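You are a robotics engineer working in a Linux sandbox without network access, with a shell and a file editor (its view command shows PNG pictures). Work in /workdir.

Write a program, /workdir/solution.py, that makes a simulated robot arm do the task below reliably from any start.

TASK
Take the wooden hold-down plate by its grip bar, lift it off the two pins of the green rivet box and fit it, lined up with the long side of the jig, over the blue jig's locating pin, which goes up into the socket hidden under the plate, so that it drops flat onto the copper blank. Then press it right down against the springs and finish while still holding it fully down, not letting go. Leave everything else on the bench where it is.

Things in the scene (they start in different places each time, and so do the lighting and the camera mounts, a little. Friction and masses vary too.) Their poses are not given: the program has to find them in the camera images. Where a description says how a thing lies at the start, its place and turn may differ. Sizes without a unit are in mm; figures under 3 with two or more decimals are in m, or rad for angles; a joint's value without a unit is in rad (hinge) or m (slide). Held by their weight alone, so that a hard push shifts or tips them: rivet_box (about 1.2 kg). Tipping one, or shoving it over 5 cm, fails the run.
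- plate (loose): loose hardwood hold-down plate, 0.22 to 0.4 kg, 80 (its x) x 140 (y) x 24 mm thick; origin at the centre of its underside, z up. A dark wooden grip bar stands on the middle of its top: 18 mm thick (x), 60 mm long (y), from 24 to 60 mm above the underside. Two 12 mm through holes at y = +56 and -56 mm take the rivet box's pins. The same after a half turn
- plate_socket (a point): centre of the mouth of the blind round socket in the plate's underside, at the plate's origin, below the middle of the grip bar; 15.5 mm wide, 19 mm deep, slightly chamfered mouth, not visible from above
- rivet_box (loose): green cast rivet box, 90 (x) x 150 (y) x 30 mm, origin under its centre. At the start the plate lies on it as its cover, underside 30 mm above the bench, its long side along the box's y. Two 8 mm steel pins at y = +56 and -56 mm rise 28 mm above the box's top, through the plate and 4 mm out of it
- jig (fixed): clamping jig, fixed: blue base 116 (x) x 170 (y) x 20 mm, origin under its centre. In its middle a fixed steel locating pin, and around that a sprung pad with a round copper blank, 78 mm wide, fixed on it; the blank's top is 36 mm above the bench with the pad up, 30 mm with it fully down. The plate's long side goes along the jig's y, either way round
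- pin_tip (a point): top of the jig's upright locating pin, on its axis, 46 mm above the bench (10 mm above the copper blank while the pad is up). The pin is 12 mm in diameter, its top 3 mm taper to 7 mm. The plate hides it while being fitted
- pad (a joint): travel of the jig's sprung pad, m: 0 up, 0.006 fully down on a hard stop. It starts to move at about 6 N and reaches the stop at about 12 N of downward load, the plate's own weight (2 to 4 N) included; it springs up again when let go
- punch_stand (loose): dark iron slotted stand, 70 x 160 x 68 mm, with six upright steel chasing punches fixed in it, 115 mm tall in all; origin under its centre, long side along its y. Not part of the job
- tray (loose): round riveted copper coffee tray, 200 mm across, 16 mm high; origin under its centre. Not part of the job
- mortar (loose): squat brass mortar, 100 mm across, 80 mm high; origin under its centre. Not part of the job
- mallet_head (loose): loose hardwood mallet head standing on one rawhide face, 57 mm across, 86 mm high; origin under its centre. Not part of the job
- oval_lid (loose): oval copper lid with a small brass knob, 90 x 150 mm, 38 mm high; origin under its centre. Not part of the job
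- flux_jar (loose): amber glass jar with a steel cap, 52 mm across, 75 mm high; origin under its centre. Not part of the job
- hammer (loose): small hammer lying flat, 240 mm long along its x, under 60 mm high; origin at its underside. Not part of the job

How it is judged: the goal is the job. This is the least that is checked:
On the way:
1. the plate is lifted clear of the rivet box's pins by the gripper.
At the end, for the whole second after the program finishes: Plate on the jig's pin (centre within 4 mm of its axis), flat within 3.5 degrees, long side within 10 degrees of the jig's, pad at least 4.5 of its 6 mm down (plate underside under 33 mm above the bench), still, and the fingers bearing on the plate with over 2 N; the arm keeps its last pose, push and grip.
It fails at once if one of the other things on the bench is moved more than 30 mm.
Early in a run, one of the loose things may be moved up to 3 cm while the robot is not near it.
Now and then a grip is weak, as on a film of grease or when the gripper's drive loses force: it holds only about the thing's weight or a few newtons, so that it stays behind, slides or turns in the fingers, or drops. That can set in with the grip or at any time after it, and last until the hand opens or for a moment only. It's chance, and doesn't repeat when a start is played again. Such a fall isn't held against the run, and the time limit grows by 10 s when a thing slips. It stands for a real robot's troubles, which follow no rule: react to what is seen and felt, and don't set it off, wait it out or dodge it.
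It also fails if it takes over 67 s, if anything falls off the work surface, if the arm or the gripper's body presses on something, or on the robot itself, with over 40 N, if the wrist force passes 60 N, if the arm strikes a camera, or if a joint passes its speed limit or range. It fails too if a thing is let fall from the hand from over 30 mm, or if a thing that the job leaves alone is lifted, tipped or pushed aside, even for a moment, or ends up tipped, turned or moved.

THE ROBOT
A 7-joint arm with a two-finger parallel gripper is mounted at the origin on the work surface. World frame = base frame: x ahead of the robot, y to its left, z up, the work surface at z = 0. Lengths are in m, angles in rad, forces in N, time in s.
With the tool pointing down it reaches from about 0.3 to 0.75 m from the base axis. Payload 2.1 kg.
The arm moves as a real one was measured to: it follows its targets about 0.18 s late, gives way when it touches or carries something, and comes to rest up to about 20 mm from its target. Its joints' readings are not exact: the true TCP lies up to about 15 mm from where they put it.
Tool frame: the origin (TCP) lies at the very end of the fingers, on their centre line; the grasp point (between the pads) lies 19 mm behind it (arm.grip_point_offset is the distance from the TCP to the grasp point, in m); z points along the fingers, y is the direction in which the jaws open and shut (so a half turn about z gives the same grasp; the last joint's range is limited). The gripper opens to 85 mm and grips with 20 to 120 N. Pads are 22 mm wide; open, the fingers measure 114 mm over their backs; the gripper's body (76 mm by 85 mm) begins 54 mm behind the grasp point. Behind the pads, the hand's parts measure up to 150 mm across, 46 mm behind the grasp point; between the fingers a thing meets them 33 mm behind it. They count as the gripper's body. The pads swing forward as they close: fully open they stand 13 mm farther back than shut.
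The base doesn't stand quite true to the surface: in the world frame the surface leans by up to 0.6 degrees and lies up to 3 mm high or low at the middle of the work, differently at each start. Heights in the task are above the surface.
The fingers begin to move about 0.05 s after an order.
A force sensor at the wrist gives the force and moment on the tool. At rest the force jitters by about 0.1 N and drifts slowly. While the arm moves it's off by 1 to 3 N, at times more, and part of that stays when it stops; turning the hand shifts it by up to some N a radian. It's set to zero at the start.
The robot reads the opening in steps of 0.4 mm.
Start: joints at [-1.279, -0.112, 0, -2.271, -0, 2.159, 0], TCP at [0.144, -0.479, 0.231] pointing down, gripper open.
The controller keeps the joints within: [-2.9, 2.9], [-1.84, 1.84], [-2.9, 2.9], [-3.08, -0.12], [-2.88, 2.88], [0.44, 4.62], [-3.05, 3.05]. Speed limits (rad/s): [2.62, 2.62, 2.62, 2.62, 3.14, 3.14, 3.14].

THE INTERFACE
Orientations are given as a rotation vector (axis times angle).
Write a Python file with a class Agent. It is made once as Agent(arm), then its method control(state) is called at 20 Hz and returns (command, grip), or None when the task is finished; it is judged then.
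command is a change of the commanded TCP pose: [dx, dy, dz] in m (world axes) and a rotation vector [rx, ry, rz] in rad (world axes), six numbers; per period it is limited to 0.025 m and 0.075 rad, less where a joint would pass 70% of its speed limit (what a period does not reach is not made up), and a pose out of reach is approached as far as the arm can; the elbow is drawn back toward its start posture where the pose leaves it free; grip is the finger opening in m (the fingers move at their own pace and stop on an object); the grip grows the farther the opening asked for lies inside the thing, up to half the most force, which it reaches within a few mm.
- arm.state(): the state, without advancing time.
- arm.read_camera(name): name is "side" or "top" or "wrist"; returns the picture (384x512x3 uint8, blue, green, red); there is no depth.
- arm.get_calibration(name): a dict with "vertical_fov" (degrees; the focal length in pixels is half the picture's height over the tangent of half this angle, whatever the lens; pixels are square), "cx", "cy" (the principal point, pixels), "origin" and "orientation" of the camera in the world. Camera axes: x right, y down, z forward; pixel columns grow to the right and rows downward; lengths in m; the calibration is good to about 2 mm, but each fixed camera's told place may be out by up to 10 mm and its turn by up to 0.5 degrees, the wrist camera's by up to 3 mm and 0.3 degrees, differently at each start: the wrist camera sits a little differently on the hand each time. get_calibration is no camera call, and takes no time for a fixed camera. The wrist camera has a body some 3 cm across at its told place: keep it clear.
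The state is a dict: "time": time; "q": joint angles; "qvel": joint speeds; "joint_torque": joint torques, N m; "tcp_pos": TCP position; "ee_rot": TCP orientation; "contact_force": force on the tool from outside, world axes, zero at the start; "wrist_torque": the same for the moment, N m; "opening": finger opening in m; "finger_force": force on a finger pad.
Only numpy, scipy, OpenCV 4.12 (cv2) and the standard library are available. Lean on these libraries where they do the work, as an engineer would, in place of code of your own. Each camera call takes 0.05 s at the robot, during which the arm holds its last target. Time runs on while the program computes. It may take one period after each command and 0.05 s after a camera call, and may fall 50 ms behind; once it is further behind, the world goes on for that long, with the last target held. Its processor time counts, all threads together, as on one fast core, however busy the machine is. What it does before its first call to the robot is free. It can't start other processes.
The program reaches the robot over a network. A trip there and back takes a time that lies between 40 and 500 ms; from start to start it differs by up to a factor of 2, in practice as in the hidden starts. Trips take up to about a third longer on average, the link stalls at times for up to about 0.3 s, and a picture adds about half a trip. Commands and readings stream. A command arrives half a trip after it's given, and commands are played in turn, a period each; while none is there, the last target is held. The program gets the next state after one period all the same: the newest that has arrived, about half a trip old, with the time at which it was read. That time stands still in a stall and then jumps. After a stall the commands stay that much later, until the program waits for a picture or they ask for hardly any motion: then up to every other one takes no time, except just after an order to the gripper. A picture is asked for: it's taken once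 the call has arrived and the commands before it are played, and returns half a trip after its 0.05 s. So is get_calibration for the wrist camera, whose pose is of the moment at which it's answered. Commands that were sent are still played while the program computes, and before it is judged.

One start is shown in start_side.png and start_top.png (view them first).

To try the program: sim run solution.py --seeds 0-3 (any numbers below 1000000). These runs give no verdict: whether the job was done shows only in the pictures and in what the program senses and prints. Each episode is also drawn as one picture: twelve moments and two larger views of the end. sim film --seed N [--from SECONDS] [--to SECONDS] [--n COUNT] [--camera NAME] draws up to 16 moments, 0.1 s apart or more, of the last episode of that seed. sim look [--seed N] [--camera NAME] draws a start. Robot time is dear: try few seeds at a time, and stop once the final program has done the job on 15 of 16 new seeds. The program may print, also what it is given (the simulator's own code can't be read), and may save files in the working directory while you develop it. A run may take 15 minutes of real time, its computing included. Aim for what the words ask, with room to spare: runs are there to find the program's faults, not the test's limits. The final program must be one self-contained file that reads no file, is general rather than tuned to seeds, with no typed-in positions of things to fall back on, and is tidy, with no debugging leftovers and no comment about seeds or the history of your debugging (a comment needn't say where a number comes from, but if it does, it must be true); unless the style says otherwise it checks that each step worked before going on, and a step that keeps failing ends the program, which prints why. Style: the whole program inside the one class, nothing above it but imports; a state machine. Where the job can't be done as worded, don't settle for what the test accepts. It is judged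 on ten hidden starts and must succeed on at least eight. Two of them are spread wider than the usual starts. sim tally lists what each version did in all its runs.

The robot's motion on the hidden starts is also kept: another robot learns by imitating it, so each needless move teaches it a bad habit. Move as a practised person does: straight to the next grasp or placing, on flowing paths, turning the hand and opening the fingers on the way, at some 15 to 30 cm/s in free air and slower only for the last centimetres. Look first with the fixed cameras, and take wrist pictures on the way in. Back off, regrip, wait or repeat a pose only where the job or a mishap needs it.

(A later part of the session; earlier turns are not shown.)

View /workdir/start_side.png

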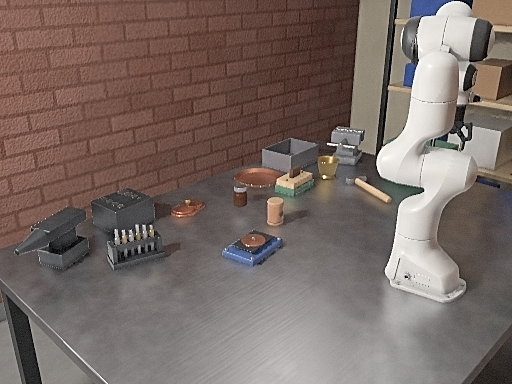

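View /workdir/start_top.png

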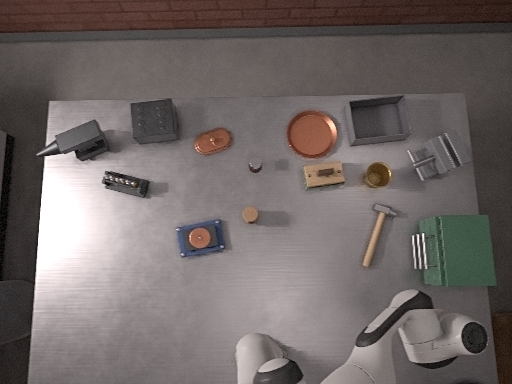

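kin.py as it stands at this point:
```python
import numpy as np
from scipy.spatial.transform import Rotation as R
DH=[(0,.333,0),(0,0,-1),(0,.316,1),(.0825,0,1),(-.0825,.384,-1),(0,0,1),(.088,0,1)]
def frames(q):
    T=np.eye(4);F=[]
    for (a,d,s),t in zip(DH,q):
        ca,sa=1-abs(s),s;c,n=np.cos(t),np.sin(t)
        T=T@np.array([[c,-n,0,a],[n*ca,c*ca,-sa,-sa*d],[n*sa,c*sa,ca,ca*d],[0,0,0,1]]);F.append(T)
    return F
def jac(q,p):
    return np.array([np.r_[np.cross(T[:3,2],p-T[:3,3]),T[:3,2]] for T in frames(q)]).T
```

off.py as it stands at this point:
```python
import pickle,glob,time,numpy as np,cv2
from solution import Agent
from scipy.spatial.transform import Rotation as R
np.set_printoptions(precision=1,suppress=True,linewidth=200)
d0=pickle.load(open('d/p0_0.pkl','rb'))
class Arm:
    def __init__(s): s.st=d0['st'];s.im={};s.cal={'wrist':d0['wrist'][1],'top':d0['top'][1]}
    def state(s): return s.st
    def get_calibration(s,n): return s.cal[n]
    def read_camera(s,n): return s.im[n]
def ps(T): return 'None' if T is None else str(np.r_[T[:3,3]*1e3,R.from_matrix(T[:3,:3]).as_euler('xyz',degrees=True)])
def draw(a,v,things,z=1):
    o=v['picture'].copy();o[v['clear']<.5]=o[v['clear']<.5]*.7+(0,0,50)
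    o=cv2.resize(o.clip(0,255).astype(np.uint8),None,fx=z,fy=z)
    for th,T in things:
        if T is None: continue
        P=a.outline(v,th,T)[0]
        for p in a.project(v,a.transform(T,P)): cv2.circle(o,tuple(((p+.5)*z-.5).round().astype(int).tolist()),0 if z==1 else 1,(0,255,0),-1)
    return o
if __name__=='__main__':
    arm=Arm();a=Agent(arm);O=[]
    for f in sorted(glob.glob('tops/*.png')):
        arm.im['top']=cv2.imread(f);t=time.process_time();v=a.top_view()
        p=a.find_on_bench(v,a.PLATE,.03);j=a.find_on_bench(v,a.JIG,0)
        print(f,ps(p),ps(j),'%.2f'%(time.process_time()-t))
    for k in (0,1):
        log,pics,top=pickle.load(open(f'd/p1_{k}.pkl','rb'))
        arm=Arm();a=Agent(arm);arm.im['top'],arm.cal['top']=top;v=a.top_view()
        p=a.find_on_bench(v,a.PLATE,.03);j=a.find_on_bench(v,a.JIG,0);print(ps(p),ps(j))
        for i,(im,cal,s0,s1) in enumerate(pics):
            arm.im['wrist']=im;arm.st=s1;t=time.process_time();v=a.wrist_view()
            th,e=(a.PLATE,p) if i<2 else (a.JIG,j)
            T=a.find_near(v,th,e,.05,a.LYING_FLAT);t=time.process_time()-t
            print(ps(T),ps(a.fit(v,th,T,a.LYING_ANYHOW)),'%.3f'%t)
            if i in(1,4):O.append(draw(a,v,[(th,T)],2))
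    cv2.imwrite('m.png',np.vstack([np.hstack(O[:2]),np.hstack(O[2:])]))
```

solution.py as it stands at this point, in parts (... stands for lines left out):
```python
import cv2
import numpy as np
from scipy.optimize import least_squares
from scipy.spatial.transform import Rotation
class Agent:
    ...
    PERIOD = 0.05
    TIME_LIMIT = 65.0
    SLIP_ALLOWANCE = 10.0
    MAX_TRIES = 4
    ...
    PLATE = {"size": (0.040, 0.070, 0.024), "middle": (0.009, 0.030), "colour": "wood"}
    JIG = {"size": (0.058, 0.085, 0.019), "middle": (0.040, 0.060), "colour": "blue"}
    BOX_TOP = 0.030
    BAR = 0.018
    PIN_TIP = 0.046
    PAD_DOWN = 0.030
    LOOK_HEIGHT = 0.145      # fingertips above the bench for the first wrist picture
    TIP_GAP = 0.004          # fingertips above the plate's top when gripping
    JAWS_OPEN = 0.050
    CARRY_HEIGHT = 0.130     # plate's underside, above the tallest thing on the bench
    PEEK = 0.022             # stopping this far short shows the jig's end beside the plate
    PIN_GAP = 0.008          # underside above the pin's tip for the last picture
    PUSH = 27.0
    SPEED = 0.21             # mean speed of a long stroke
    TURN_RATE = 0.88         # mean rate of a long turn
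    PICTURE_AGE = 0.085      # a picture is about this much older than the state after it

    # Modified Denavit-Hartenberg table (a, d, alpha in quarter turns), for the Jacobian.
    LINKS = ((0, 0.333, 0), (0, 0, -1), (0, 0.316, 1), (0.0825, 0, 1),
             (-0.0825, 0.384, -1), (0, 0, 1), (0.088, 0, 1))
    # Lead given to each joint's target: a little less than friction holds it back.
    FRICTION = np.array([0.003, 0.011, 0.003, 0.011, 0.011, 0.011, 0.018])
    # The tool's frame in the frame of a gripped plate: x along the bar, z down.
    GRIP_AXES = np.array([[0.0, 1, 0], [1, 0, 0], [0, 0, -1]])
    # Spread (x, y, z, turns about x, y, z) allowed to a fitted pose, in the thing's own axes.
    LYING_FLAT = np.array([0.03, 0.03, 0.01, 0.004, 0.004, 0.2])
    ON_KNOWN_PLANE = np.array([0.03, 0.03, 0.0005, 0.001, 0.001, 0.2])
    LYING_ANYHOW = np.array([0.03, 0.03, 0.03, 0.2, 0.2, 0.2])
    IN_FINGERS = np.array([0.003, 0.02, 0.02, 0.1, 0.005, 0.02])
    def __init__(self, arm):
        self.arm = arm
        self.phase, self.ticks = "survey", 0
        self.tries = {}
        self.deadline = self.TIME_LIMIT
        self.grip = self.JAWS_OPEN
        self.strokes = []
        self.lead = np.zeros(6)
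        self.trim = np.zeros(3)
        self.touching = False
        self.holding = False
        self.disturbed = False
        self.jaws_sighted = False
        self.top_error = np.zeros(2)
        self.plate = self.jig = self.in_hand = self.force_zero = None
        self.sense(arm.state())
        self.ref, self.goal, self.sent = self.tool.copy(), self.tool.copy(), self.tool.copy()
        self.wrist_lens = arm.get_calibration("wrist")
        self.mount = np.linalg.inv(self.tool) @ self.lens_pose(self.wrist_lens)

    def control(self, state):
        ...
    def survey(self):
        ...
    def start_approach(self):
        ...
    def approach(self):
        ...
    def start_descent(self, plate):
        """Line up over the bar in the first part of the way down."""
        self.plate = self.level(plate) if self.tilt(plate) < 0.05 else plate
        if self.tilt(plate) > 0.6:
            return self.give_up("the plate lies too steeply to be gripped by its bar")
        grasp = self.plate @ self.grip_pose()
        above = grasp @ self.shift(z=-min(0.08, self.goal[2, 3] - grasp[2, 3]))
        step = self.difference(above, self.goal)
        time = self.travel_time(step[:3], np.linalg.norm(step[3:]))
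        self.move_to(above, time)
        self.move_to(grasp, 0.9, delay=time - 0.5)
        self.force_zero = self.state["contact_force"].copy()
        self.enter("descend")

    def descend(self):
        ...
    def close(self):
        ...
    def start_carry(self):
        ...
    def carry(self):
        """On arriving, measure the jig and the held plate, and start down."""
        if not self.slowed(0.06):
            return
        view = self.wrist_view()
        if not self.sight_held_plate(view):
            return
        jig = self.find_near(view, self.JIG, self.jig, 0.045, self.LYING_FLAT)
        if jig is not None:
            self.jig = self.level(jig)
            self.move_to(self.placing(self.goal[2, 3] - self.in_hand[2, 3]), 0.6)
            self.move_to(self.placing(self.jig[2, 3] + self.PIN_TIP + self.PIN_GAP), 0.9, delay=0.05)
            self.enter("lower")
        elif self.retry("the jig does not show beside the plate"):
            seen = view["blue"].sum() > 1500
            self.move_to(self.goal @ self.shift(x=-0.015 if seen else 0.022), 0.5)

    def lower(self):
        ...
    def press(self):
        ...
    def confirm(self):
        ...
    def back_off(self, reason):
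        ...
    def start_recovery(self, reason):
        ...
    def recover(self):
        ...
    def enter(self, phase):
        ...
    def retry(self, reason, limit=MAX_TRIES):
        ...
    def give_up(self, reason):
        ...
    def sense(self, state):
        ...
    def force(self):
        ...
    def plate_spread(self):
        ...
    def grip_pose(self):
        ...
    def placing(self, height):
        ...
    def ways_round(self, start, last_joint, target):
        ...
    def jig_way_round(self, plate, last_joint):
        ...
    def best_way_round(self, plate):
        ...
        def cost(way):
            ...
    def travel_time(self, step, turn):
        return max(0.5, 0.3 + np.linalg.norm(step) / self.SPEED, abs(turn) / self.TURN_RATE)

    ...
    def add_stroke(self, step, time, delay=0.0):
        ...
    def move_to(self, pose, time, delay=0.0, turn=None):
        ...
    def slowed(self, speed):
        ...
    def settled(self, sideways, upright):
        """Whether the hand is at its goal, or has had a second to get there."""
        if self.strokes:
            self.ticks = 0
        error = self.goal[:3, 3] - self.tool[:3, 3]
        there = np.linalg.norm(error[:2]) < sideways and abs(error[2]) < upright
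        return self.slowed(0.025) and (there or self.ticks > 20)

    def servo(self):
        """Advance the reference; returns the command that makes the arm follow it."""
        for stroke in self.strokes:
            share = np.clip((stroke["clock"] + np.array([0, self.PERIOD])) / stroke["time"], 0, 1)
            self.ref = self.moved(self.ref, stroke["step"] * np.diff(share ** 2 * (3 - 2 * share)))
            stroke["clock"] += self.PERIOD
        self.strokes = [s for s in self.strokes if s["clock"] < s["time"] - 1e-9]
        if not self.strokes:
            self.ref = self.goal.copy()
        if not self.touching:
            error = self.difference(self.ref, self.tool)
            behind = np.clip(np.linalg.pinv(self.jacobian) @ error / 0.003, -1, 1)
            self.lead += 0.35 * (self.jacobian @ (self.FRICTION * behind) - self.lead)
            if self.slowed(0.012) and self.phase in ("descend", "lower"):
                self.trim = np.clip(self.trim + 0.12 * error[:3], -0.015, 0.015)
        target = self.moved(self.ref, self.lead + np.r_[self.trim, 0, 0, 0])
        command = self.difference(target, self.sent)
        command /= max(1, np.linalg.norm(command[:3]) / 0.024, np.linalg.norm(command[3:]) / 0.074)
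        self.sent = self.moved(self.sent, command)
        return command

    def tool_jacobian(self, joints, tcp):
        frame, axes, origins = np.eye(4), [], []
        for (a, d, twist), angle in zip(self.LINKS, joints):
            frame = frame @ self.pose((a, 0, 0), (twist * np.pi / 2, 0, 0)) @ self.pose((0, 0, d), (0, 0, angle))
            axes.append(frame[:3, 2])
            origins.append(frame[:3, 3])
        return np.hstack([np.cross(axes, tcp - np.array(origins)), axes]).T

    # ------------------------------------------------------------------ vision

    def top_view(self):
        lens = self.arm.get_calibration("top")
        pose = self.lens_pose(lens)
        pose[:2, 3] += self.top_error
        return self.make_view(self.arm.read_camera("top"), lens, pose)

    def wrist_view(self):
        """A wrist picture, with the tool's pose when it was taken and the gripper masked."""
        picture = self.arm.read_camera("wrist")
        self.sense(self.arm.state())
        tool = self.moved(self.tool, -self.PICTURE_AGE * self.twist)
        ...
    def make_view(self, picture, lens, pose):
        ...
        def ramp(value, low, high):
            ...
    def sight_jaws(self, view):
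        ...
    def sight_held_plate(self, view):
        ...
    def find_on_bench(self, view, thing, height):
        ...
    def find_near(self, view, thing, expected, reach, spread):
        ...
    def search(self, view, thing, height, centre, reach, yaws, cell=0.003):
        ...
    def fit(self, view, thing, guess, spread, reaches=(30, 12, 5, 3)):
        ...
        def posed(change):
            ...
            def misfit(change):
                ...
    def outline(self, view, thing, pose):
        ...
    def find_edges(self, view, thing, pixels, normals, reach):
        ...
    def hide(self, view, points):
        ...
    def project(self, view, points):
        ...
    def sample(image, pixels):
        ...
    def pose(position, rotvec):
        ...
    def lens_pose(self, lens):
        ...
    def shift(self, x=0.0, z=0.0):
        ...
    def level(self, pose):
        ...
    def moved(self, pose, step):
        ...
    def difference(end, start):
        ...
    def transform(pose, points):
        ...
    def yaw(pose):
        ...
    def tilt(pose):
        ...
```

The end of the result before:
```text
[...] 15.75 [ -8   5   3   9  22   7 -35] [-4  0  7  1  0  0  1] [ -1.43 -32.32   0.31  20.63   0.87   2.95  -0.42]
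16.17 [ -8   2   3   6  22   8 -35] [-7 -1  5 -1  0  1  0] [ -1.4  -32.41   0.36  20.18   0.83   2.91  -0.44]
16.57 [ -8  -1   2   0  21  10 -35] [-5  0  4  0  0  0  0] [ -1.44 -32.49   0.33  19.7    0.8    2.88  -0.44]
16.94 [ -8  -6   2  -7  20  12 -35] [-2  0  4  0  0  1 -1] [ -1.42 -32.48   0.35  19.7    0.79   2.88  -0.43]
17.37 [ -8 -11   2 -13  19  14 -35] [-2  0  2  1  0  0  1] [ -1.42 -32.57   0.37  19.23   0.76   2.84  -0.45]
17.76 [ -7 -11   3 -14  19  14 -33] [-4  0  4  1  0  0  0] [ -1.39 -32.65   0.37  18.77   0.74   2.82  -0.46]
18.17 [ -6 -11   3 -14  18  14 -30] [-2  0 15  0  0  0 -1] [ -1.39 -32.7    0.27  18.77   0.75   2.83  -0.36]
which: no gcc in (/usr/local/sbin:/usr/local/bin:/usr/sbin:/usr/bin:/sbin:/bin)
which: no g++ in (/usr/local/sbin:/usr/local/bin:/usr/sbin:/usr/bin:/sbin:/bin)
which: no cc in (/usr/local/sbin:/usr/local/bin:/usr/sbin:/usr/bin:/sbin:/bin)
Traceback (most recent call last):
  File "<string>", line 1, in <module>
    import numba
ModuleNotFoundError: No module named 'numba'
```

```bash
cd /workdir; cat > armsim.py <<'E'
import pickle,glob,cv2
from kin import *
np.set_printoptions(precision=1,suppress=True,linewidth=200)
MASS=[4.97,.647,3.23,3.59,1.23,1.67,.736+1.3]
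COM=[(.004,.002,-.048),(-.003,-.029,.003),(.028,.039,-.067),(-.053,.104,.027),(-.012,.041,-.038),(.06,-.014,-.011),(.004,0,.13)]
INE=[.01,.02,.03,.025,.025,.004,.008]
Q0=np.array([-1.279,-.112,0,-2.271,0,2.159,0])
def fk(q):
    T=frames(q)[-1].copy();T[:3,3]+=T[:3,2]*.2804;return T
def mass(q,arm):
    F=frames(q);M=np.diag(arm).astype(float);Z=np.array([T[:3,2] for T in F]);O=np.array([T[:3,3] for T in F])
    for i,T in enumerate(F):
        c=T[:3,:3]@COM[i]+T[:3,3];Jv=np.cross(Z,c-O);Jw=Z.copy();Jv[i+1:]=0;Jw[i+1:]=0
        M+=MASS[i]*Jv@Jv.T+INE[i]*Jw@Jw.T
    return M
def diff(A,B): return np.r_[A[:3,3]-B[:3,3],cv2.Rodrigues(A[:3,:3]@B[:3,:3].T)[0].ravel()]
def ik(q,T,k):
    J=jac(q,fk(q)[:3,3]);q=q+k*(np.eye(7)-np.linalg.pinv(J)@J)@(Q0-q)
    for _ in range(2):
        A=fk(q);q=q+np.linalg.pinv(jac(q,A[:3,3]))@diff(T,A)
    return q
def load(f):
    d=pickle.load(open(f,'rb'));L=[]
    for l in d[0]:
        if isinstance(l,dict):
            if l['phase']=='close':break
            L.append((l['st'],l['sent']))
        else:
            T=np.eye(4);T[:3,3]=l[1];T[:3,:3]=R.from_rotvec(l[2]).as_matrix();L.append((l[0],T))
    return L
KQ=np.array([40,30,50,25,35,25,10.]);KQD=np.array([4,6,5,5,3,2,1.]);KX=np.array([750]*3+[15]*3);KXD=np.array([37]*3+[2]*3)
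if __name__=='__main__':
  from scipy.optimize import least_squares
  D=[load(f) for f in ['d/p1_0.pkl','d/p1_1.pkl']+sorted(glob.glob('d/r_*'))[:1]]
  def grav(q):
    F=frames(q);Z=np.array([T[:3,2] for T in F]);O=np.array([T[:3,3] for T in F]);C=[]
    for i,T in enumerate(F):
        for v in list(T[:3,:3].T)+[None]:
            c=np.cross(Z,T[:3,3]-O)[:,2] if v is None else np.cross(Z,v)[:,2]
            c=c.copy();c[i+1:]=0;C.append(c)
    return np.array(C).T
  for k in (.02,.03,.04):
    QT=[]
    for L in D:
        q=Q0.copy();Q=[]
        for st,T in L:q=ik(q,T,k);Q.append(q)
        QT.append(np.array(Q))
    print(k,[(Q[-1]-L[-1][0]['q'])*1e3 for Q,L in zip(QT,D)],(QT[1][90]-D[1][90][0]['q'])*1e3)
  pickle.dump(D,open('d/D.pk','wb'))
E
python3 armsim.py
```

```text
0.02 [array([-259.4,   -3.8,  266.1,  -21.7, -131.8,   15.9,   68.5]), array([-466.9,    3.7,  451.1,  -10.4,  -94.3,   10.7,   42.8]), array([-585.6,   50.2,  571.4,  -10.6, -262. ,  -51.2,  209.4])] [-854.9 -592.1  773.7   62.6  705.5 -203.2 -488.7]
0.03 [array([-258.3,   -4. ,  265. ,  -21.7, -131.1,   15.9,   68. ]), array([-461.1,    3.3,  445.4,  -10.4,  -92.7,   10.8,   41.6]), array([-596. ,   53.1,  581.4,  -10.2, -268.6,  -52.5,  214. ])] [-857.1 -609.7  771.8   64.6  721.9 -214.1 -499.6]
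0.04 [array([-258.5,   -3.9,  265.3,  -21.7, -131.3,   15.9,   68.1]), array([-460.7,    3.3,  445. ,  -10.4,  -92.6,   10.8,   41.6]), array([-602. ,   54.8,  587.2,  -10. , -272.4,  -53.2,  216.7])] [-859.  -624.3  770.2   66.2  735.4 -223.3 -508.4]
```

```bash
cd /workdir; python3 - <<'E'
s=open('armsim.py').read()
s=s.replace("@(Q0-q)","@((Q0-q)*W)").replace("def fk(q)","W=np.array([0,0,1.,0,0,0,0])\ndef fk(q)").replace("(.02,.03,.04)","(.03,.05,.06,.08)")
open('armsim.py','w').write(s)
E
python3 armsim.py
```

```text
0.03 [array([-13. , -19.1,   8.5, -24.2,  21.1,  23.9, -32.7]), array([-21.4, -10.5,  13.3, -11.5,  15.5,  14. , -35.7]), array([-44.4, -25.8,  46.4, -20.6, -14.9, -21.1,  34.5])] [-237.8    9.8  237.5   13.8  -12.    11.7   21. ]
0.05 [array([  3.6, -19.2,  -8.9, -24.2,  31.3,  23.9, -39.4]), array([-20.7, -10.5,  12.6, -11.5,  15.7,  14. , -35.9]), array([ 90.1, -30.9, -84.5, -21.2,  32.2, -19.3,   0.9])] [ 236.1   17.9 -235.6   13.7  -27.7   11.8   32.5]
0.06 [array([  4.8, -19.2, -10.2, -24.2,  32. ,  23.9, -39.9]), array([-21.3, -10.5,  13.2, -11.5,  15.5,  14. , -35.8]), array([ 127.9,  -31.7, -121.3,  -21.3,   45.1,  -19. ,   -8.3])] [ 359.5   18.7 -358.9   13.7  -30.2   11.9   34.3]
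0.08 [array([  5.3, -19.2, -10.7, -24.2,  32.3,  23.9, -40.1]), array([-21.9, -10.5,  13.8, -11.5,  15.4,  14. , -35.7]), array([ 172. ,  -32.3, -164.2,  -21.4,   60.1,  -18.8,  -18.9])] [ 517.8   19.3 -517.1   13.7  -33.2   11.9   36.4]
```

```bash
cd /workdir; cat > fitarm.py <<'E'
from armsim import *
from scipy.optimize import least_squares
D=pickle.load(open('d/D.pk','rb'));S=[]
for L in D:
    q=Q0.copy();Q=[]
    for st,T in L:q=ik(q,T,.04);Q.append(q)
    t=np.array([s['time'] for s,_ in L]);qm=np.array([s['q'] for s,_ in L])
    S.append((t,np.array(Q),qm,np.array([jac(s['q'],s['tcp_pos']) for s,_ in L]),np.array([mass(q,np.zeros(7)) for q in qm])))
def unpack(x):
    e=np.exp(x)
    return KQ*e[0:7],KQD*e[7:14],KX*np.repeat(e[14:16],3),KXD*np.repeat(e[16:18],3),np.array([1.1,1.2,1,1.2,.85,.55,.5])*e[18:25],.1*e[25],.07*e[26:29],x[29]*.1
def stepper(q,v,qt,Kp,Kd,M,Mi,fr,dt):
    tau=Kp@(qt-q)
    A=M+dt*Kd;rhs=M@v+dt*tau
    w=dt*fr/np.maximum(abs(v),.002)
    for _ in range(2):
        v2=np.linalg.solve(A+np.diag(w),rhs);w=dt*fr/np.maximum(abs(v2),.0005)
    return q+dt*v2,v2
def run(x,k):
    kq,kqd,kx,kxd,fr,arm,dl,off=unpack(x);t,Q,qm,J,M=S[k];dt=.0125
    ts=np.arange(0,t[-1]+dt,dt);tt=np.c_[t,np.minimum(t+.05,np.r_[t[1:]-1e-4,1e3])].ravel()+dl[k]
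    QQ=np.stack([np.vstack([Q[:1],Q[:-1]]),Q],1).reshape(-1,7)
    QT=np.array([np.interp(ts,tt,QQ[:,j]) for j in range(7)]).T
    J2=J.copy();ax=np.array([-fk(q)[:3,2]*0 for q in qm[:1]]);J2[:,0]-=off*J[:,4]*-1;J2[:,1]-=off*J[:,3]
    Kp=np.diag(kq)+np.einsum('nij,i,nik->njk',J2,kx,J2);Kd=np.diag(kqd)+np.einsum('nij,i,nik->njk',J2,kxd,J2);MM=M+arm*np.eye(7)
    idx=np.clip(np.searchsorted(t,ts),0,len(t)-1);q=qm[0].copy();v=np.zeros(7);O=[]
    for i,n in enumerate(idx):
        O.append(q);q,v=stepper(q,v,QT[i],Kp[n],Kd[n],MM[n],None,fr,dt)
    O=np.array(O);qs=np.array([np.interp(t,ts,O[:,j]) for j in range(7)]).T
    return np.einsum('nij,nj->ni',J,qs-qm)*np.r_[[1e3]*3,[200]*3]
def res(x): return np.r_[np.concatenate([run(x,k).ravel() for k in range(3)]),x*4]
if __name__=='__main__':
    from multiprocessing import Pool
    P=Pool(4)
    def jf(x):
        r=P.map(res,[x]+[x+.02*e for e in np.eye(len(x))]);return (np.array(r[1:])-r[0]).T/.02
    x=np.zeros(30);print([run(x,k).std(0) for k in range(3)])
    x=least_squares(res,x,jf,max_nfev=14,loss='soft_l1').x
    np.set_printoptions(precision=3);print(*unpack(x),sep='\n');print([run(x,k).std(0) for k in range(3)]);np.save('d/x.npy',x)
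E
time OMP_NUM_THREADS=1 OPENBLAS_NUM_THREADS=1 python3 fitarm.py
```

```text
[array([ 6.7, 10.9,  4.5,  1.5,  1.2,  2. ]), array([ 4.5, 16.1,  4.7,  1.2,  2. ,  3.1]), array([ 6.6, 15.8,  5.4,  1.7,  2.2,  6.5])]
[55.517 12.445 77.382 17.446 28.377 32.175  7.426]
[ 8.975  2.762 14.215  6.103  3.67   2.496  0.93 ]
[354.762 354.762 354.762   7.384   7.384   7.384]
[36.142 36.142 36.142  1.252  1.252  1.252]
[0.773 0.585 0.838 0.732 0.638 0.907 0.34 ]
0.059964455593688626
[0.122 0.13  0.127]
0.1802568380480525
[array([1.018, 1.195, 1.487, 0.681, 0.765, 0.281]), array([0.919, 0.971, 1.664, 0.76 , 1.179, 0.485]), array([0.949, 1.218, 2.066, 0.669, 0.539, 0.476])]

real	0m12.729s
user	0m38.937s
sys	0m0.177s
```

```bash
cd /workdir; python3 - <<'E'
s=open('solution.py').read()
a=s.index("    def servo(self):");b=s.index("    def tool_jacobian")
s=s[:a]+'''    def servo(self):
        """Advance the reference; returns the command that makes the arm follow it."""
        before = self.ref
        for stroke in self.strokes:
            share = np.clip((stroke["clock"] + np.array([0, self.PERIOD])) / stroke["time"], 0, 1)
            self.ref = self.moved(self.ref, stroke["step"] * np.diff(self.EASE(share)))
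            stroke["clock"] += self.PERIOD
        self.strokes = [s for s in self.strokes if s["clock"] < s["time"] - 1e-9]
        if not self.strokes:
            self.ref = self.goal.copy()
        self.history.append((self.state["time"], self.ref.copy()))
        if not self.touching:
            self.update_lead(self.difference(self.ref, before) / self.PERIOD)
        command = self.difference(self.moved(self.ref, self.lead + self.trim), self.sent)
        command /= max(1, np.linalg.norm(command[:3]) / 0.024, np.linalg.norm(command[3:]) / 0.074)
        self.sent = self.moved(self.sent, command)
        return command

    def update_lead(self, velocity):
        """Lead the target against friction and uneven drag, and trim away the error that is left."""
        P = self.P
        jacobian, inverse = self.jacobian, np.linalg.pinv(self.jacobian)
        stiffness = np.diag(self.JOINT_STIFFNESS) + jacobian.T * self.TOOL_STIFFNESS @ jacobian
        damping = np.diag(self.JOINT_DAMPING) + jacobian.T * self.TOOL_DAMPING @ jacobian
        when = self.state["time"] - P['lag']
        i = max([0]+[i for i,(t,_) in enumerate(self.history) if t<=when]) if len(self.history)<15 else max([len(self.history)-15]+[i for i in range(len(self.history)-15,len(self.history)) if self.history[i][0]<=when])
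        t0,a=self.history[i];t1,b=self.history[min(i+1,len(self.history)-1)]
        due=self.moved(a,self.difference(b,a)*np.clip((when-t0)/max(t1-t0,1e-3),0,1))
        error = self.difference(due, self.tool)
        rate = inverse @ velocity
        way = np.clip(rate / P['v0'] + inverse @ error / P['eps'], -1, 1)
        torque = P['fr'] * self.FRICTION * way + P['dr'] * (damping - P['t0'] * stiffness) @ rate
        self.lead += P['a'] * (jacobian @ np.linalg.solve(stiffness, torque) + P['kp']*np.clip(error,-.01,.01) - self.lead)
        if np.linalg.norm(velocity[:3]) < P['vi']:
            self.trim = np.clip(self.trim + P['ki'] * np.clip(error,-.01,.01), -0.015, 0.015)

'''+s[b:]
a=s.index("    # Lead given to each");b=s.index("    # The tool's frame in")
s=s[:a]+'''    # The arm's springs, dampers and joint friction, fitted to logs of its free motion.
    JOINT_STIFFNESS = np.array([55.0, 12.5, 77, 17.5, 28, 32, 7.5])
    JOINT_DAMPING = np.array([9.0, 2.8, 14, 6.1, 3.7, 2.5, 0.9])
    TOOL_STIFFNESS = np.repeat([355.0, 7.4], 3)
    TOOL_DAMPING = np.repeat([36.0, 1.25], 3)
    FRICTION = np.array([0.77, 0.59, 0.84, 0.73, 0.64, 0.9, 0.34])
    P = dict(lag=.28,v0=.02,eps=.004,fr=.7,dr=1.,t0=.15,a=.4,kp=.0,vi=.05,ki=.03)
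    EASE = np.poly1d([6, -15, 10, 0, 0, 0])
'''+s[b:]
s=s.replace("self.trim = np.zeros(3)","self.trim = np.zeros(6)\n        self.history = []")
open('solution.py','w').write(s)
E
cat > refit.py <<'E'
from fitarm import *
import fitarm
x=np.load('d/x.npy');np.set_printoptions(precision=2)
kq,kqd,kx,kxd,fr,arm,dl,off=unpack(x)
t,Q,qm,J,M=S[2];j=J[-1].copy();j2=j.copy();j2[0]+=off*j[4];j2[1]-=off*j[3]
Kp=np.diag(kq)+j2.T*kx@j2
print(np.linalg.inv((j@np.linalg.inv(Kp)@j.T)[:3,:3]))
r=run(x,2)
for i in range(80,len(t),2):print(t[i],r[i])
E
python3 refit.py
```

```text
[[ 379.82  -33.84 -156.87]
 [ -33.84  365.6   -41.71]
 [-156.87  -41.71  513.89]]
4.2667 [-0.86  0.11  2.5  -1.44  0.43 -0.42]
4.3833 [-0.22 -0.75  2.89 -1.41  0.25 -0.64]
4.4667 [ 0.1  -1.17  3.06 -1.4   0.18 -0.75]
4.7667 [ 1.13 -1.92  3.69 -1.37 -0.13 -0.96]
4.8667 [ 1.57 -2.27  3.81 -1.39 -0.21 -1.1 ]
4.9667 [ 1.68 -2.33  3.83 -1.38 -0.23 -1.1 ]
5.0583 [ 1.4  -1.95  3.69 -1.22 -0.06 -1.31]
5.1667 [ 0.89 -1.66  2.93 -1.17  0.16 -1.28]
5.2667 [ 1.48 -0.79  1.63 -0.46 -0.78 -0.95]
5.3667 [ 1.52 -0.08  0.49 -0.12 -0.95 -0.82]
5.4667 [ 0.96  0.41 -0.59 -0.21 -0.47 -0.57]
5.55 [ 0.39  0.6  -1.05 -0.5   0.07 -0.31]
5.6583 [-0.17  0.5  -1.31 -0.83  0.6   0.02]
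5.7583 [-0.53  0.16 -1.11 -1.05  0.87  0.41]
5.8583 [-1.96 -0.18 -2.87 -1.32  1.81  0.6 ]
5.9583 [-1.5  -0.46 -1.98 -1.47  1.8   0.34]
6.0583 [-0.18 -0.69  1.3  -1.56  1.13  0.2 ]
6.1583 [ 0.64 -0.84  4.69 -1.38 -0.02  0.18]
6.2667 [ 1.16 -0.69  7.21 -1.17 -0.87  0.22]
6.3583 [ 1.34 -0.46  7.81 -1.07 -1.08  0.26]
6.4667 [ 0.63 -0.72  7.13 -1.02 -0.99  0.23]
6.5583 [-0.08 -1.06  6.53 -1.07 -0.79  0.23]
```

```bash
cd /workdir; cat > tq.py <<'E'
from fitarm import *
np.set_printoptions(precision=2)
def grav(q):
    F=frames(q);Z=np.array([T[:3,2] for T in F]);O=np.array([T[:3,3] for T in F]);C=[]
    for i,T in enumerate(F):
        for v in list(T[:3,:3].T)+[None]:
            c=np.cross(Z,T[:3,3]-O)[:,2] if v is None else np.cross(Z,v)[:,2]
            c=c.copy();c[i+1:]=0;C.append(c)
    return np.array(C).T
for dl in (.08,.1,.12,.14,.16):
    A=[];y=[];info=[]
    for k,L in enumerate(D):
        t,Q,qm,J,M=S[k];tt=np.c_[t,np.minimum(t+.05,np.r_[t[1:]-1e-4,1e3])].ravel()+dl
        QQ=np.stack([np.vstack([Q[:1],Q[:-1]]),Q],1).reshape(-1,7);QT=np.array([np.interp(t,tt,QQ[:,j]) for j in range(7)]).T
        for i in range(1,len(t)-1):
            st=L[i][0];v=st['qvel'];e=QT[i]-qm[i];T=frames(qm[i])[-1];j=jac(qm[i],T[:3,3]+T[:3,2]*.107)
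            w=1/(1+3*np.abs(v[[1,3,5,6]]).max())
            row=np.c_[np.diag(e),-np.diag(v),j[:3].T@j[:3]@e,j[3:].T@j[3:]@e,-j[:3].T@j[:3]@v,-j[3:].T@j[3:]@v,grav(qm[i])]
            A.append(row*w);y.append(st['joint_torque']*w)
    A=np.vstack(A);y=np.concatenate(y);c=np.linalg.lstsq(A,y,rcond=1e-8)[0]
    print(dl,c[:7],c[7:14],c[14:18],(A@c-y).reshape(-1,7).std(0))
E
python3 tq.py
```

```text
0.08 [32.39 18.26 22.16 27.13 34.85 16.72 11.61] [3.91 2.86 0.2  5.78 5.25 2.06 1.63] [226.82   6.5   39.66   1.76] [0.32 0.28 0.24 0.27 0.13 0.1  0.1 ]
0.1 [31.28 19.23 23.03 26.66 35.54 18.74 11.25] [ 2.98  3.17 -0.16  5.53  4.82  2.21  1.37] [275.11   8.08  43.78   1.92] [0.31 0.25 0.24 0.23 0.13 0.09 0.08]
0.12 [29.99 20.41 23.77 25.74 35.91 20.46 10.86] [ 2.09  3.51 -0.58  5.13  4.27  2.23  1.13] [322.21   9.54  46.26   2.01] [0.31 0.22 0.25 0.19 0.12 0.07 0.07]
0.14 [28.49 22.19 24.74 24.05 35.9  21.87 10.37] [ 1.14  4.06 -1.09  4.57  3.54  2.06  0.86] [378.98  11.19  47.48   2.04] [0.31 0.19 0.27 0.16 0.12 0.06 0.06]
0.16 [27.38 24.1  25.38 22.58 35.56 22.37 10.03] [ 0.41  4.55 -1.62  4.07  2.8   1.72  0.66] [419.83  12.29  45.43   1.96] [0.31 0.18 0.28 0.14 0.12 0.05 0.06]
```

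```bash
cd /workdir; cat > fitarm2.py <<'E'
from fitarm import S,D,stepper
from armsim import *
from scipy.optimize import least_squares
from scipy.signal import lfilter
KX=np.array([400]*3+[15]*3)
def unpack(x):
    e=np.exp(x)
    return dict(kq=KQ*e[0:7],kqd=KQD*e[7:14],kx=KX*np.repeat(e[14:16],3),kxd=KXD*np.repeat(e[16:18],3),fr=np.array([.8,.8,.8,1,.8,.55,.5])*e[18:25],arm=.1*e[25],dl=.11*e[26:29],flt=.03*e[29],load=x[30]*.05,bias=x[31:38],stb=x[38],sc=e[39:42])
PRI=np.r_[[30]*18,[3]*13,[5]*7,3,[20]*3]
JF=[np.array([jac(q,(T:=frames(q)[-1])[:3,3]+T[:3,2]*.107) for q in s[2]]) for s in S]
TQ=[np.abs([l[0]['joint_torque'] for l in L]) for L in D]
def run(x,k):
    p=unpack(x);t,Q,qm,J,M=S[k];dt=.0125
    ts=np.arange(0,t[-1]+dt,dt);tt=np.c_[t,np.minimum(t+.05,np.r_[t[1:]-1e-4,1e3])].ravel()+p['dl'][k]
    QQ=np.stack([np.vstack([Q[:1],Q[:-1]]),Q],1).reshape(-1,7)
    QT=np.array([np.interp(ts,tt,QQ[:,j]) for j in range(7)]).T;a=dt/(dt+p['flt']);QT=Q[0]+lfilter([a],[1,a-1],QT-Q[0],axis=0)
    J2=JF[k]
    Kp=np.diag(p['kq'])+np.einsum('nij,i,nik->njk',J2,p['kx'],J2);Kd=np.diag(p['kqd'])+np.einsum('nij,i,nik->njk',J2,p['kxd'],J2);MM=M+p['arm']*np.eye(7)
    B=np.linalg.solve(Kp,np.tile(p['bias'],(len(t),1))[...,None])[...,0];FR=(p['fr']+p['load']*TQ[k])*p['sc'][k]
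    idx=np.clip(np.searchsorted(t,ts),0,len(t)-1);q=qm[0].copy();v=np.zeros(7);O=[]
    for i,n in enumerate(idx):
        O.append(q);q,v=stepper(q,v,QT[i]+B[n],Kp[n],Kd[n],MM[n],None,FR[n]*(1+p['stb']*np.exp(-abs(v)/.05)),dt)
    O=np.array(O);qs=np.array([np.interp(t,ts,O[:,j]) for j in range(7)]).T
    return np.einsum('nij,nj->ni',J,qs-qm)*np.r_[[1e3]*3,[200]*3]
def res(x): return np.r_[np.concatenate([run(x,k).ravel() for k in range(3)]),x*PRI]
if __name__=='__main__':
    from multiprocessing import Pool
    P=Pool(4)
    def jf(x):
        r=P.map(res,[x]+[x+.02*e for e in np.eye(len(x))]);return (np.array(r[1:])-r[0]).T/.02
    x=np.zeros(42);print([run(x,k).std(0) for k in range(3)])
    x=least_squares(res,x,jf,max_nfev=25).x
    np.set_printoptions(precision=3);[print(k,v) for k,v in unpack(x).items()];print([run(x,k).std(0) for k in range(3)]);np.save('d/x2.npy',x);print(run(x,2)[-24::2])
E
time OMP_NUM_THREADS=1 OPENBLAS_NUM_THREADS=1 python3 fitarm2.py
```

```text
[array([1.1, 2. , 1.1, 1.1, 0.5, 0.6]), array([1.2, 3. , 1.4, 0.7, 0.7, 1.1]), array([0.7, 3. , 1.5, 0.3, 0.4, 1.5])]
kq [40.443 28.009 45.019 22.607 36.391 26.014 10.325]
kqd [4.463 5.466 6.009 5.019 3.318 1.908 0.991]
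kx [373.448 373.448 373.448  16.222  16.222  16.222]
kxd [31.877 31.877 31.877  2.047  2.047  2.047]
fr [0.634 1.319 0.498 1.052 0.75  0.569 0.494]
arm 0.0620883810578273
dl [0.061 0.067 0.071]
flt 0.099865431434576
load -0.014791409619490728
bias [ 0.358  1.133  0.072 -0.636 -0.185 -0.168  0.072]
stb 0.29588095129271724
sc [1.007 1.084 0.939]
[array([0.826, 0.976, 0.824, 0.257, 0.702, 0.366]), array([0.669, 0.789, 0.846, 0.467, 0.689, 0.355]), array([0.735, 0.862, 0.519, 0.909, 0.407, 0.408])]
[[ 0.513  0.985 -0.524 -1.332 -0.559  0.111]
 [-0.134  0.473 -0.586 -1.528 -0.388  0.157]
 [-0.456 -0.14  -0.278 -1.679 -0.233  0.026]
 [-0.281 -0.512  0.284 -1.625 -0.216  0.221]
 [-0.358 -0.382 -0.018 -1.371 -0.077  0.559]
 [-1.315 -0.603 -2.225 -1.448  0.572  0.588]
 [-0.855 -0.706 -1.824 -1.431  0.538  0.425]
 [-0.547 -0.817 -1.075 -1.496  0.504  0.334]
 [-0.301 -0.755 -0.297 -1.416  0.229  0.312]
 [-0.037 -0.578  0.628 -1.314 -0.084  0.316]
 [ 0.194 -0.372  0.829 -1.19  -0.258  0.316]
 [ 0.407 -0.235  0.98  -1.093 -0.355  0.276]]

real	0m24.929s
user	1m13.998s
sys	0m0.192s
```

```bash
cd /workdir; python3 - <<'E'
s=open('solution.py').read()
a=s.index("    JOINT_STIFFNESS =");b=s.index("    P = dict")
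s=s[:a]+'''    JOINT_STIFFNESS = np.array([40.0, 28, 45, 23, 36, 26, 10])
    JOINT_DAMPING = np.array([4.5, 5.5, 6, 5, 3.3, 1.9, 1])
    FLANGE_STIFFNESS = np.repeat([375.0, 16], 3)
    FLANGE_DAMPING = np.repeat([32.0, 2], 3)
    FRICTION = np.array([0.65, 0.9, 0.5, 0.75, 0.75, 0.55, 0.5])
    TOOL_LENGTH = 0.173
    PLATE_WEIGHT = 3.0
'''+s[b:]
s=s.replace("""        stiffness = np.diag(self.JOINT_STIFFNESS) + jacobian.T * self.TOOL_STIFFNESS @ jacobian
        damping = np.diag(self.JOINT_DAMPING) + jacobian.T * self.TOOL_DAMPING @ jacobian
""","""        flange = jacobian.copy()
        flange[:3] -= np.cross(jacobian[3:].T, self.TOOL_LENGTH * self.tool[:3, 2]).T
        stiffness = np.diag(self.JOINT_STIFFNESS) + flange.T * self.FLANGE_STIFFNESS @ flange
        damping = np.diag(self.JOINT_DAMPING) + flange.T * self.FLANGE_DAMPING @ flange
""")
s=s.replace("        self.lead += P['a']","        torque += self.holding * self.PLATE_WEIGHT * jacobian[2]\n        self.lead += P['a']")
s=s.replace("self.move_to(grasp, 0.9, delay=time - 0.5)","self.move_to(grasp, 1.3, delay=time - 0.5)")
s=s.replace("self.PIN_GAP), 0.9, delay=0.05)","self.PIN_GAP), 1.3)")
s=s.replace("max(0.5, 0.3 + np.linalg","max(0.6, 0.3 + np.linalg")
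s=s.replace("    EASE = np.poly1d([6, -15, 10, 0, 0, 0])","    EASE = np.poly1d([-2, 3, 0, 0])")
open('solution.py','w').write(s)
E
cat > loop.py <<'E'
import sys,io,contextlib
from fitarm2 import *
from solution import Agent
X=np.load('d/x2.npy');d0=pickle.load(open('d/p0_0.pkl','rb'))
class Sim:
    def __init__(s,rng):
        s.p=p=unpack(X);s.rng=rng;s.fr=(p['fr']+p['load']*np.array([0,30,2,21,1,2.5,0]))*rng.uniform(.8,1.25,7);s.bias=p['bias']*rng.uniform(-.3,1.2)
        s.rtt=rng.uniform(.05,.11);s.w=rng.uniform(2.2,4);s.q=Q0.copy();s.v=np.zeros(7);s.qt=Q0.copy();s.qf=Q0.copy();s.T=fk(Q0);s.t=0;s.cmds=[(-1,Q0),(0,Q0)];s.op=.05;s.load=0;s.tr=[]
    def state(s):
        T=fk(s.q);return dict(time=s.t,q=s.q.copy(),qvel=s.v+s.rng.normal(0,.0015,7),tcp_pos=T[:3,3],ee_rot=R.from_matrix(T[:3,:3]).as_rotvec(),contact_force=np.zeros(3),opening=s.op,finger_force=60*(s.op<.02))
    def get_calibration(s,n): return d0[n][1]
    def adv(s,T):
        p=s.p;F=frames(s.q)[-1];j=jac(s.q,F[:3,3]+F[:3,2]*.107);Kp=np.diag(p['kq'])+j.T*p['kx']@j;Kd=np.diag(p['kqd'])+j.T*p['kxd']@j;M=mass(s.q,np.ones(7)*p['arm'])
        B=np.linalg.solve(Kp,s.bias-s.load*j[2]);dt=.0125;ts=[c[0] for c in s.cmds[-12:]];qs=np.array([c[1] for c in s.cmds[-12:]])
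        for _ in range(round(T/dt)):
            i=np.interp(s.t,ts,np.arange(len(ts)));k=int(i);qt=qs[k]+(i-k)*(qs[min(k+1,len(ts)-1)]-qs[k])
            s.qf+=(qt-s.qf)*dt/(dt+p['flt']);s.q,s.v=stepper(s.q,s.v,s.qf+B,Kp,Kd,M,None,s.fr*(1+p['stb']*np.exp(-abs(s.v)/.05)),dt);s.t+=dt
    def cmd(s,c):
        s.T[:3,3]+=c[:3];s.T[:3,:3]=R.from_rotvec(c[3:]).as_matrix()@s.T[:3,:3]
        s.cmds.append((s.t+s.rtt+1e-5,s.qt));s.qt=ik(s.qt,s.T,.04);s.cmds.append((s.t+s.rtt+.05,s.qt));s.adv(.05)
def episode(seed,P=None,verbose=False):
    rng=np.random.default_rng(seed);sim=Sim(rng);sg=rng.choice([-1,1]);U=rng.uniform
    class A(Agent):
        def top_view(s): return None
        def wrist_view(s):
            sim.adv(round((sim.rtt*1.5+.05)/.0125)*.0125);s.sense(sim.state());return dict(tool=s.tool.copy())
        def find_on_bench(s,v,th,h):
            T=(plate if th is s.PLATE else jig).copy();T[:2,3]+=off+rng.normal(0,.004,2);return T
        def truth(s,th,g):
            T=(plate if th is s.PLATE else jig).copy()
            if T[:3,0]@g[:3,0]<0:T[:3,:2]*=-1
            return T
        def find_near(s,v,th,g,*a): return s.truth(th,g)
        def fit(s,v,th,g,*a): return s.truth(th,g)
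        def sight_held_plate(s,v): return True
    if P: A.P=dict(Agent.P,**P)
    plate=A.pose((U(.36,.64),sg*U(.1,.35),.03),(0,0,U(-.6,.6)));jig=A.pose((U(.36,.64),-sg*U(.1,.35),0),(0,0,U(-.6,.6)));off=U(-.02,.02,2)
    a=A(sim);L=[]
    with contextlib.redirect_stdout(io.StringIO()):
      while sim.t<30:
        r=a.control(sim.state())
        if r is None:break
        e=a.difference(a.tool,a.goal);L.append((a.phase,sim.t,e,a.tool[:3,3].copy(),len(a.strokes),a.lead+a.trim))
        if verbose:print('%.2f'%sim.t,a.phase,a.tool[:3,3]*1e3,e[:3]*1e3,np.degrees(e[3:]),(a.lead+a.trim)[:3]*1e3,file=sys.stderr)
        if a.phase=='close' and a.ticks>6:sim.op=.0175
        if a.holding:sim.load=sim.w
        if a.phase=='press' and (a.tool@a.in_hand)[2,3]<.044:break
        sim.cmd(r[0])
    out=[]
    for ph in('descend','lower'):
        S_=[l for l in L if l[0]==ph];E=np.array([l[2] for l in S_])*1e3;n=sum(l[4]>0 for l in S_)
        out+=[S_[-1][1]-S_[0][1],np.hypot(*E[min(n+4,len(E)-1),:2]),np.hypot(*E[-1,:2]),max(0,-E[:,2].min()),np.linalg.norm(E[-1,3:])/17.45]
    C=np.array([l[3] for l in L if l[0]=='carry']);k=np.argmax(C[:,2]>C[0,2]+.03)
    out+=[np.linalg.norm(C[:k+1,:2]-C[0,:2],axis=1).max()*1e3,max(np.hypot(*l[2][:2]) for l in L[-2:])*1e3,sum(a.tries.values()),np.abs(np.diff([l[5][:3] for l in L],2,axis=0)).mean()*1e3]
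    return out
NAMES='T,xy0,xy,over,rot | same | lift, pin xy, tries, jitter'
WT=np.array([3,.6,.4,.5,.5]*2+[.5,1.5,2,2])
def f(a):
    try:return episode(*a)
    except Exception as e: return [5]*14
if __name__=='__main__':
    from multiprocessing import Pool
    pool=Pool(4);np.set_printoptions(precision=2)
    def ev(P,seeds=range(16)): return np.array(pool.map(f,[(s,P) for s in seeds]))
    print(NAMES)
    for P in({},dict(fr=0,dr=0),dict(fr=0),dict(dr=0),dict(ki=0),dict(ki=.06,vi=1),dict(kp=.7),dict(eps=.02),dict(eps=1),dict(fr=1)):
        r=ev(P);print(P,r.mean(0),'%.2f'%(r.mean(0)@WT))
E
export OMP_NUM_THREADS=1 OPENBLAS_NUM_THREADS=1; time python3 loop.py; python3 -c "
from loop import *
print(episode(1,None,True))" 2>&1 | awk 'NR%2==0' | tail -75
```

```text
T,xy0,xy,over,rot | same | lift, pin xy, tries, jitter
{} [1.98 1.95 1.45 1.4  0.46 1.61 1.71 1.41 0.53 0.5  3.92 1.92 0.   0.12] 20.65
{'fr': 0, 'dr': 0} [1.97 2.25 1.68 0.26 0.99 2.25 2.44 1.75 1.02 0.97 5.08 1.7  0.38 0.02] 24.33
{'fr': 0} [2.29 3.12 1.99 0.82 0.88 2.25 2.1  1.59 1.29 1.01 4.65 1.55 0.31 0.04] 25.53
{'dr': 0} [1.69 1.01 0.89 0.43 0.49 1.51 1.78 1.47 0.24 0.5  2.99 1.75 0.   0.11] 17.39
{'ki': 0} [1.73 0.87 0.9  0.62 0.59 1.61 1.36 1.33 0.59 0.62 3.34 2.29 0.   0.11] 18.78
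{'ki': 0.06, 'vi': 1} [2.99 2.01 1.39 7.66 0.38 2.24 3.54 2.29 5.67 0.48 3.36 3.18 0.69 0.14] 35.68
{'kp': 0.7} [1.79 1.83 1.54 1.31 0.37 1.97 3.35 2.65 1.23 0.44 2.96 2.6  0.19 0.21] 23.91
{'eps': 0.02} [2.11 2.01 1.48 1.53 0.52 1.58 1.68 1.51 0.3  0.56 3.35 0.98 0.   0.09] 19.26
{'eps': 1} [1.97 2.28 1.52 1.02 0.66 1.62 1.7  1.43 0.49 0.72 3.34 0.71 0.   0.1 ] 18.72
{'fr': 1} [2.06 1.63 1.11 2.07 0.27 1.62 1.86 1.54 0.65 0.32 3.57 2.69 0.06 0.16] 22.12
5.33 descend [513.2 184.5 102.1] [ 2.5  2.1 44.1] [0.1 0.3 0.7] [3.2 1.1 0.3]
5.43 descend [513.  183.9  92.4] [ 2.3  1.5 34.4] [0.1 0.4 0.8] [ 3.1  1.1 -0.3]
5.53 descend [512.9 183.6  83.5] [ 2.2  1.2 25.5] [0.1 0.4 0.8] [ 2.9  1.  -1.6]
5.63 descend [512.9 183.6  75.6] [ 2.3  1.2 17.6] [0.1 0.4 0.8] [ 2.6  0.9 -3.1]
5.73 descend [513.  183.8  68.7] [ 2.3  1.4 10.7] [0.1 0.4 0.7] [ 2.3  0.7 -4.1]
5.83 descend [513.  184.   63.2] [2.3 1.6 5.2] [0.1 0.4 0.6] [ 1.6  0.3 -3.6]
5.93 descend [512.9 184.1  59.2] [2.2 1.7 1.2] [0.1 0.4 0.6] [ 0.5 -0.5 -1.8]
6.03 descend [512.9 183.9  57.2] [ 2.2  1.5 -0.8] [0.  0.4 0.6] [-0.2 -0.5 -0.9]
6.13 descend [512.8 183.5  56.7] [ 2.1  1.1 -1.3] [-0.   0.3  0.6] [-0.8 -0.  -0.5]
6.23 descend [512.8 183.2  56.5] [ 2.2  0.7 -1.5] [-0.1  0.3  0.5] [-1.2  0.5 -0.2]
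6.33 descend [512.9 182.9  56.3] [ 2.2  0.5 -1.7] [-0.2  0.3  0.5] [-1.6  1.  -0.1]
6.43 descend [512.9 182.7  56.2] [ 2.2  0.3 -1.8] [-0.2  0.2  0.5] [-1.9  1.3  0.1]
6.53 descend [513.  182.6  56.1] [ 2.3  0.1 -1.9] [-0.2  0.2  0.5] [-2.1  1.4  0.2]
6.63 descend [513.  182.4  56. ] [ 2.3  0.  -2. ] [-0.3  0.2  0.5] [-2.3  1.5  0.3]
6.90 close [512.9 182.7  55.7] [ 2.2  0.3 -2.3] [-0.2  0.2  0.3] [-2.3  1.3  0.5]
7.00 close [512.7 183.2  55.7] [ 2.   0.7 -2.3] [-0.1  0.2  0.2] [-2.4  1.   0.6]
7.10 close [512.6 183.3  55.6] [ 1.9  0.8 -2.4] [-0.1  0.2  0.2] [-2.5  0.7  0.8]
7.20 close [512.6 183.2  55.6] [ 1.9  0.7 -2.4] [-0.1  0.2  0.1] [-2.6  0.5  0.9]
7.30 carry [512.4 182.8  55.3] [  63.7  380.9 -100.2] [-0.1  0.2 45.1] [-2.7  0.3  4.6]
7.40 carry [511.1 182.1  54.3] [  62.3  380.2 -101.3] [-0.1  0.4 45.1] [-3.  -0.   4.8]
7.50 carry [510.3 181.7  53.6] [  61.5  379.8 -101.9] [-0.1  0.5 45. ] [-3.2 -0.2  4.1]
7.60 carry [510.3 182.   53.8] [  61.6  380.1 -101.7] [-0.1  0.5 44.9] [-1.8  0.3  3.4]
7.70 carry [511.2 182.6  56. ] [ 62.5 380.7 -99.5] [-0.   0.2 44.8] [-1.2  0.5  2.8]
7.80 carry [513.6 183.5  61.9] [ 64.9 381.6 -93.6] [-0.  -0.3 44.6] [-0.5  0.8  2.6]
7.90 carry [513.5 183.2  71. ] [ 64.8 381.3 -84.5] [-0.1 -0.3 44.4] [-0.1  1.2  2.7]
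8.00 carry [512.6 182.7  83.2] [ 63.8 380.8 -72.3] [-0.2 -0.2 44.3] [-2.5  1.7  2.9]
8.10 carry [511.7 182.3  97.1] [ 63.  380.4 -58.4] [-0.3 -0.2 44.1] [-3.6  2.4  3.8]
8.20 carry [510.9 181.5 111.4] [ 62.2 379.6 -44.2] [-0.4 -0.3 43.9] [-4.2  3.9  5.1]
8.30 carry [510.1 178.9 124.8] [ 61.4 377.  -30.7] [-0.4 -0.3 43.5] [-4.7  5.5  6.8]
8.40 carry [509.9 173.4 136.9] [ 61.2 371.5 -18.6] [-0.5 -0.3 42.8] [-5.1  7.1  8.1]
8.50 carry [510.5 165.  147. ] [ 61.8 363.1  -8.5] [-0.6 -0.4 41.8] [-5.1  8.7  8.3]
8.60 carry [510.5 153.3 153.8] [ 61.8 351.4  -1.8] [-0.6 -0.4 40.4] [-3.8 10.6  7.9]
8.70 carry [508.2 137.4 156.4] [ 59.5 335.6   0.8] [-0.6 -0.4 38.6] [-3.2 11.9  7.7]
8.80 carry [503.9 117.3 156.5] [ 55.2 315.4   1. ] [-0.5 -0.1 36.5] [-2.8 13.   7.5]
8.90 carry [498.9  94.3 156.1] [ 50.1 292.5   0.6] [-0.5  0.2 34. ] [-2.3 13.8  7.4]
9.00 carry [493.7  69.9 155.9] [ 45.  268.    0.4] [-0.4  0.5 31.3] [-1.7 14.4  7.2]
9.10 carry [489.4  44.6 156.1] [ 40.7 242.7   0.6] [-0.3  0.5 28.4] [-1.1 14.4  7. ]
9.20 carry [485.4  18.8 156.2] [ 36.7 216.9   0.7] [-0.2  0.3 25.4] [-0.3 13.1  6.8]
9.30 carry [480.8  -7.2 156.1] [ 32.1 190.9   0.6] [-0.1  0.2 22.3] [ 0.3 11.8  6.6]
9.40 carry [476.1 -33.1 156.1] [ 27.4 165.    0.5] [ 0.1  0.1 19.1] [ 0.8 10.6  6.3]
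9.50 carry [471.9 -58.6 156.1] [ 23.1 139.5   0.5] [ 0.2  0.1 16. ] [1.2 9.3 6.1]
9.60 carry [467.9 -83.4 156. ] [ 19.2 114.8   0.5] [ 0.2 -0.  12.9] [2.8 7.3 5.3]
9.70 carry [ 463.5 -106.6  156. ] [14.8 91.5  0.5] [ 0.3 -0.1 10.1] [4.9 4.7 4.4]
9.80 carry [ 458.4 -127.6  156. ] [ 9.7 70.5  0.5] [ 0.3 -0.2  7.4] [4.6 2.4 4.4]
9.90 carry [ 453.1 -145.9  156. ] [ 4.4 52.2  0.5] [ 0.4 -0.2  5.2] [4.  0.1 4.4]
10.00 carry [ 448.5 -161.3  156.4] [-0.3 36.8  0.9] [ 0.4 -0.3  3.2] [ 3.4 -2.9  4.4]
10.10 carry [ 446.1 -174.3  157.6] [-2.7 23.8  2.1] [ 0.3 -0.5  1.7] [ 3.3 -4.5  4.4]
10.20 carry [ 445.6 -184.7  158.3] [-3.1 13.4  2.7] [ 0.1 -0.6  0.5] [ 3.5 -5.   4.2]
10.30 carry [ 445.8 -191.9  157.8] [-2.9  6.2  2.3] [ 0.  -0.5 -0.2] [ 3.8 -5.2  4.1]
10.57 lower [ 446.4 -199.1  155.4] [-0.  15.9 75.6] [-0.1 -0.3 -1.2] [ 5.4 -3.7  4.1]
10.67 lower [ 446.6 -199.2  155.3] [ 0.2 15.8 75.4] [-0.1 -0.3 -1.2] [ 7.  -3.7  4.4]
10.77 lower [ 446.8 -198.9  155.3] [ 0.4 16.1 75.5] [-0.1 -0.3 -1.2] [ 7.6 -3.5  5. ]
10.87 lower [ 446.8 -199.   155.2] [ 0.3 15.9 75.4] [-0.1 -0.2 -1.2] [ 7.8 -3.5  5.6]
10.97 lower [ 445.9 -200.2  154.1] [-0.5 14.8 74.3] [-0.1 -0.1 -1.3] [ 7.2 -3.5  5.9]
11.07 lower [ 444.3 -202.7  151.1] [-2.1 12.3 71.3] [-0.1  0.1 -1.3] [ 5.3 -3.4  5.6]
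11.17 lower [ 444.4 -207.5  146.2] [-2.1  7.5 66.4] [-0.3  0.  -0.9] [ 4.3 -3.5  5.5]
11.27 lower [ 444.5 -212.1  139.2] [-1.9  2.9 59.4] [-0.3 -0.1 -0.8] [ 4.1 -3.2  5.3]
11.37 lower [ 444.8 -215.2  130.9] [-1.7 -0.3 51.1] [-0.2 -0.1 -0.8] [ 4.3 -2.7  5.1]
11.47 lower [ 445.3 -217.   122.1] [-1.1 -2.1 42.3] [-0.2 -0.  -0.7] [ 4.5 -2.1  4.7]
11.57 lower [ 446.3 -217.6  113.4] [-0.1 -2.6 33.6] [-0.2  0.  -0.7] [ 4.6 -1.7  3.8]
11.67 lower [ 447.5 -217.2  105.1] [ 1.1 -2.3 25.3] [-0.3  0.1 -0.7] [ 4.4 -1.7  2.4]
11.77 lower [ 448.6 -216.6   97.5] [ 2.2 -1.6 17.7] [-0.3  0.1 -0.7] [ 4.  -1.9  1. ]
11.87 lower [ 449.2 -216.1   90.6] [ 2.8 -1.1 10.8] [-0.3  0.2 -0.7] [ 3.6 -2.1 -0.1]
11.97 lower [ 449.1 -215.8   85. ] [ 2.7 -0.8  5.2] [-0.3  0.2 -0.7] [ 3.1 -2.1 -0.3]
12.07 lower [ 448.6 -215.9   81. ] [ 2.2 -0.9  1.2] [-0.3  0.2 -0.8] [ 2.  -1.5  1.6]
12.17 lower [ 448.1 -216.1   78.9] [ 1.6 -1.2 -0.9] [-0.3  0.2 -0.8] [ 1.1 -0.9  2.9]
12.45 press [ 447.3 -216.8   78.3] [ 0.9 -1.9 -1.1] [-0.2  0.2 -0.5] [ 0.5 -0.   3.7]
12.55 press [ 447.3 -216.8   78.2] [ 0.9 -1.8  0.8] [-0.1  0.2 -0.5] [0.2 0.4 4. ]
12.65 press [ 447.3 -216.5   78.2] [ 0.9 -1.6  4.4] [-0.1  0.2 -0.5] [0.  0.5 4.2]
12.75 press [ 447.5 -216.1   78.1] [ 1.  -1.1  8.3] [-0.1  0.2 -0.5] [0.  0.3 4.3]
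12.85 press [ 447.3 -215.5   77.8] [ 0.9 -0.5 12. ] [-0.   0.2 -0.4] [ 0.7 -0.3  3.5]
12.95 press [ 446.3 -214.7   76.8] [-0.1  0.3 15. ] [ 0.   0.3 -0.4] [ 1.9 -1.   0.9]
13.05 press [ 445.7 -214.3   75.3] [-0.7  0.7 17.5] [-0.   0.1 -0.4] [ 3.5 -1.9 -0.2]
13.15 press [ 445.3 -214.2   72.5] [-1.2  0.8 18.7] [-0.1 -0.2 -0.4] [ 5.5 -2.9 -0.8]
13.25 press [ 445.2 -214.4   67.7] [-1.2  0.6 17.9] [-0.2 -0.2 -0.4] [ 5.9 -3.2 -1. ]

real	0m27.342s
user	1m35.381s
sys	0m0.246s
```

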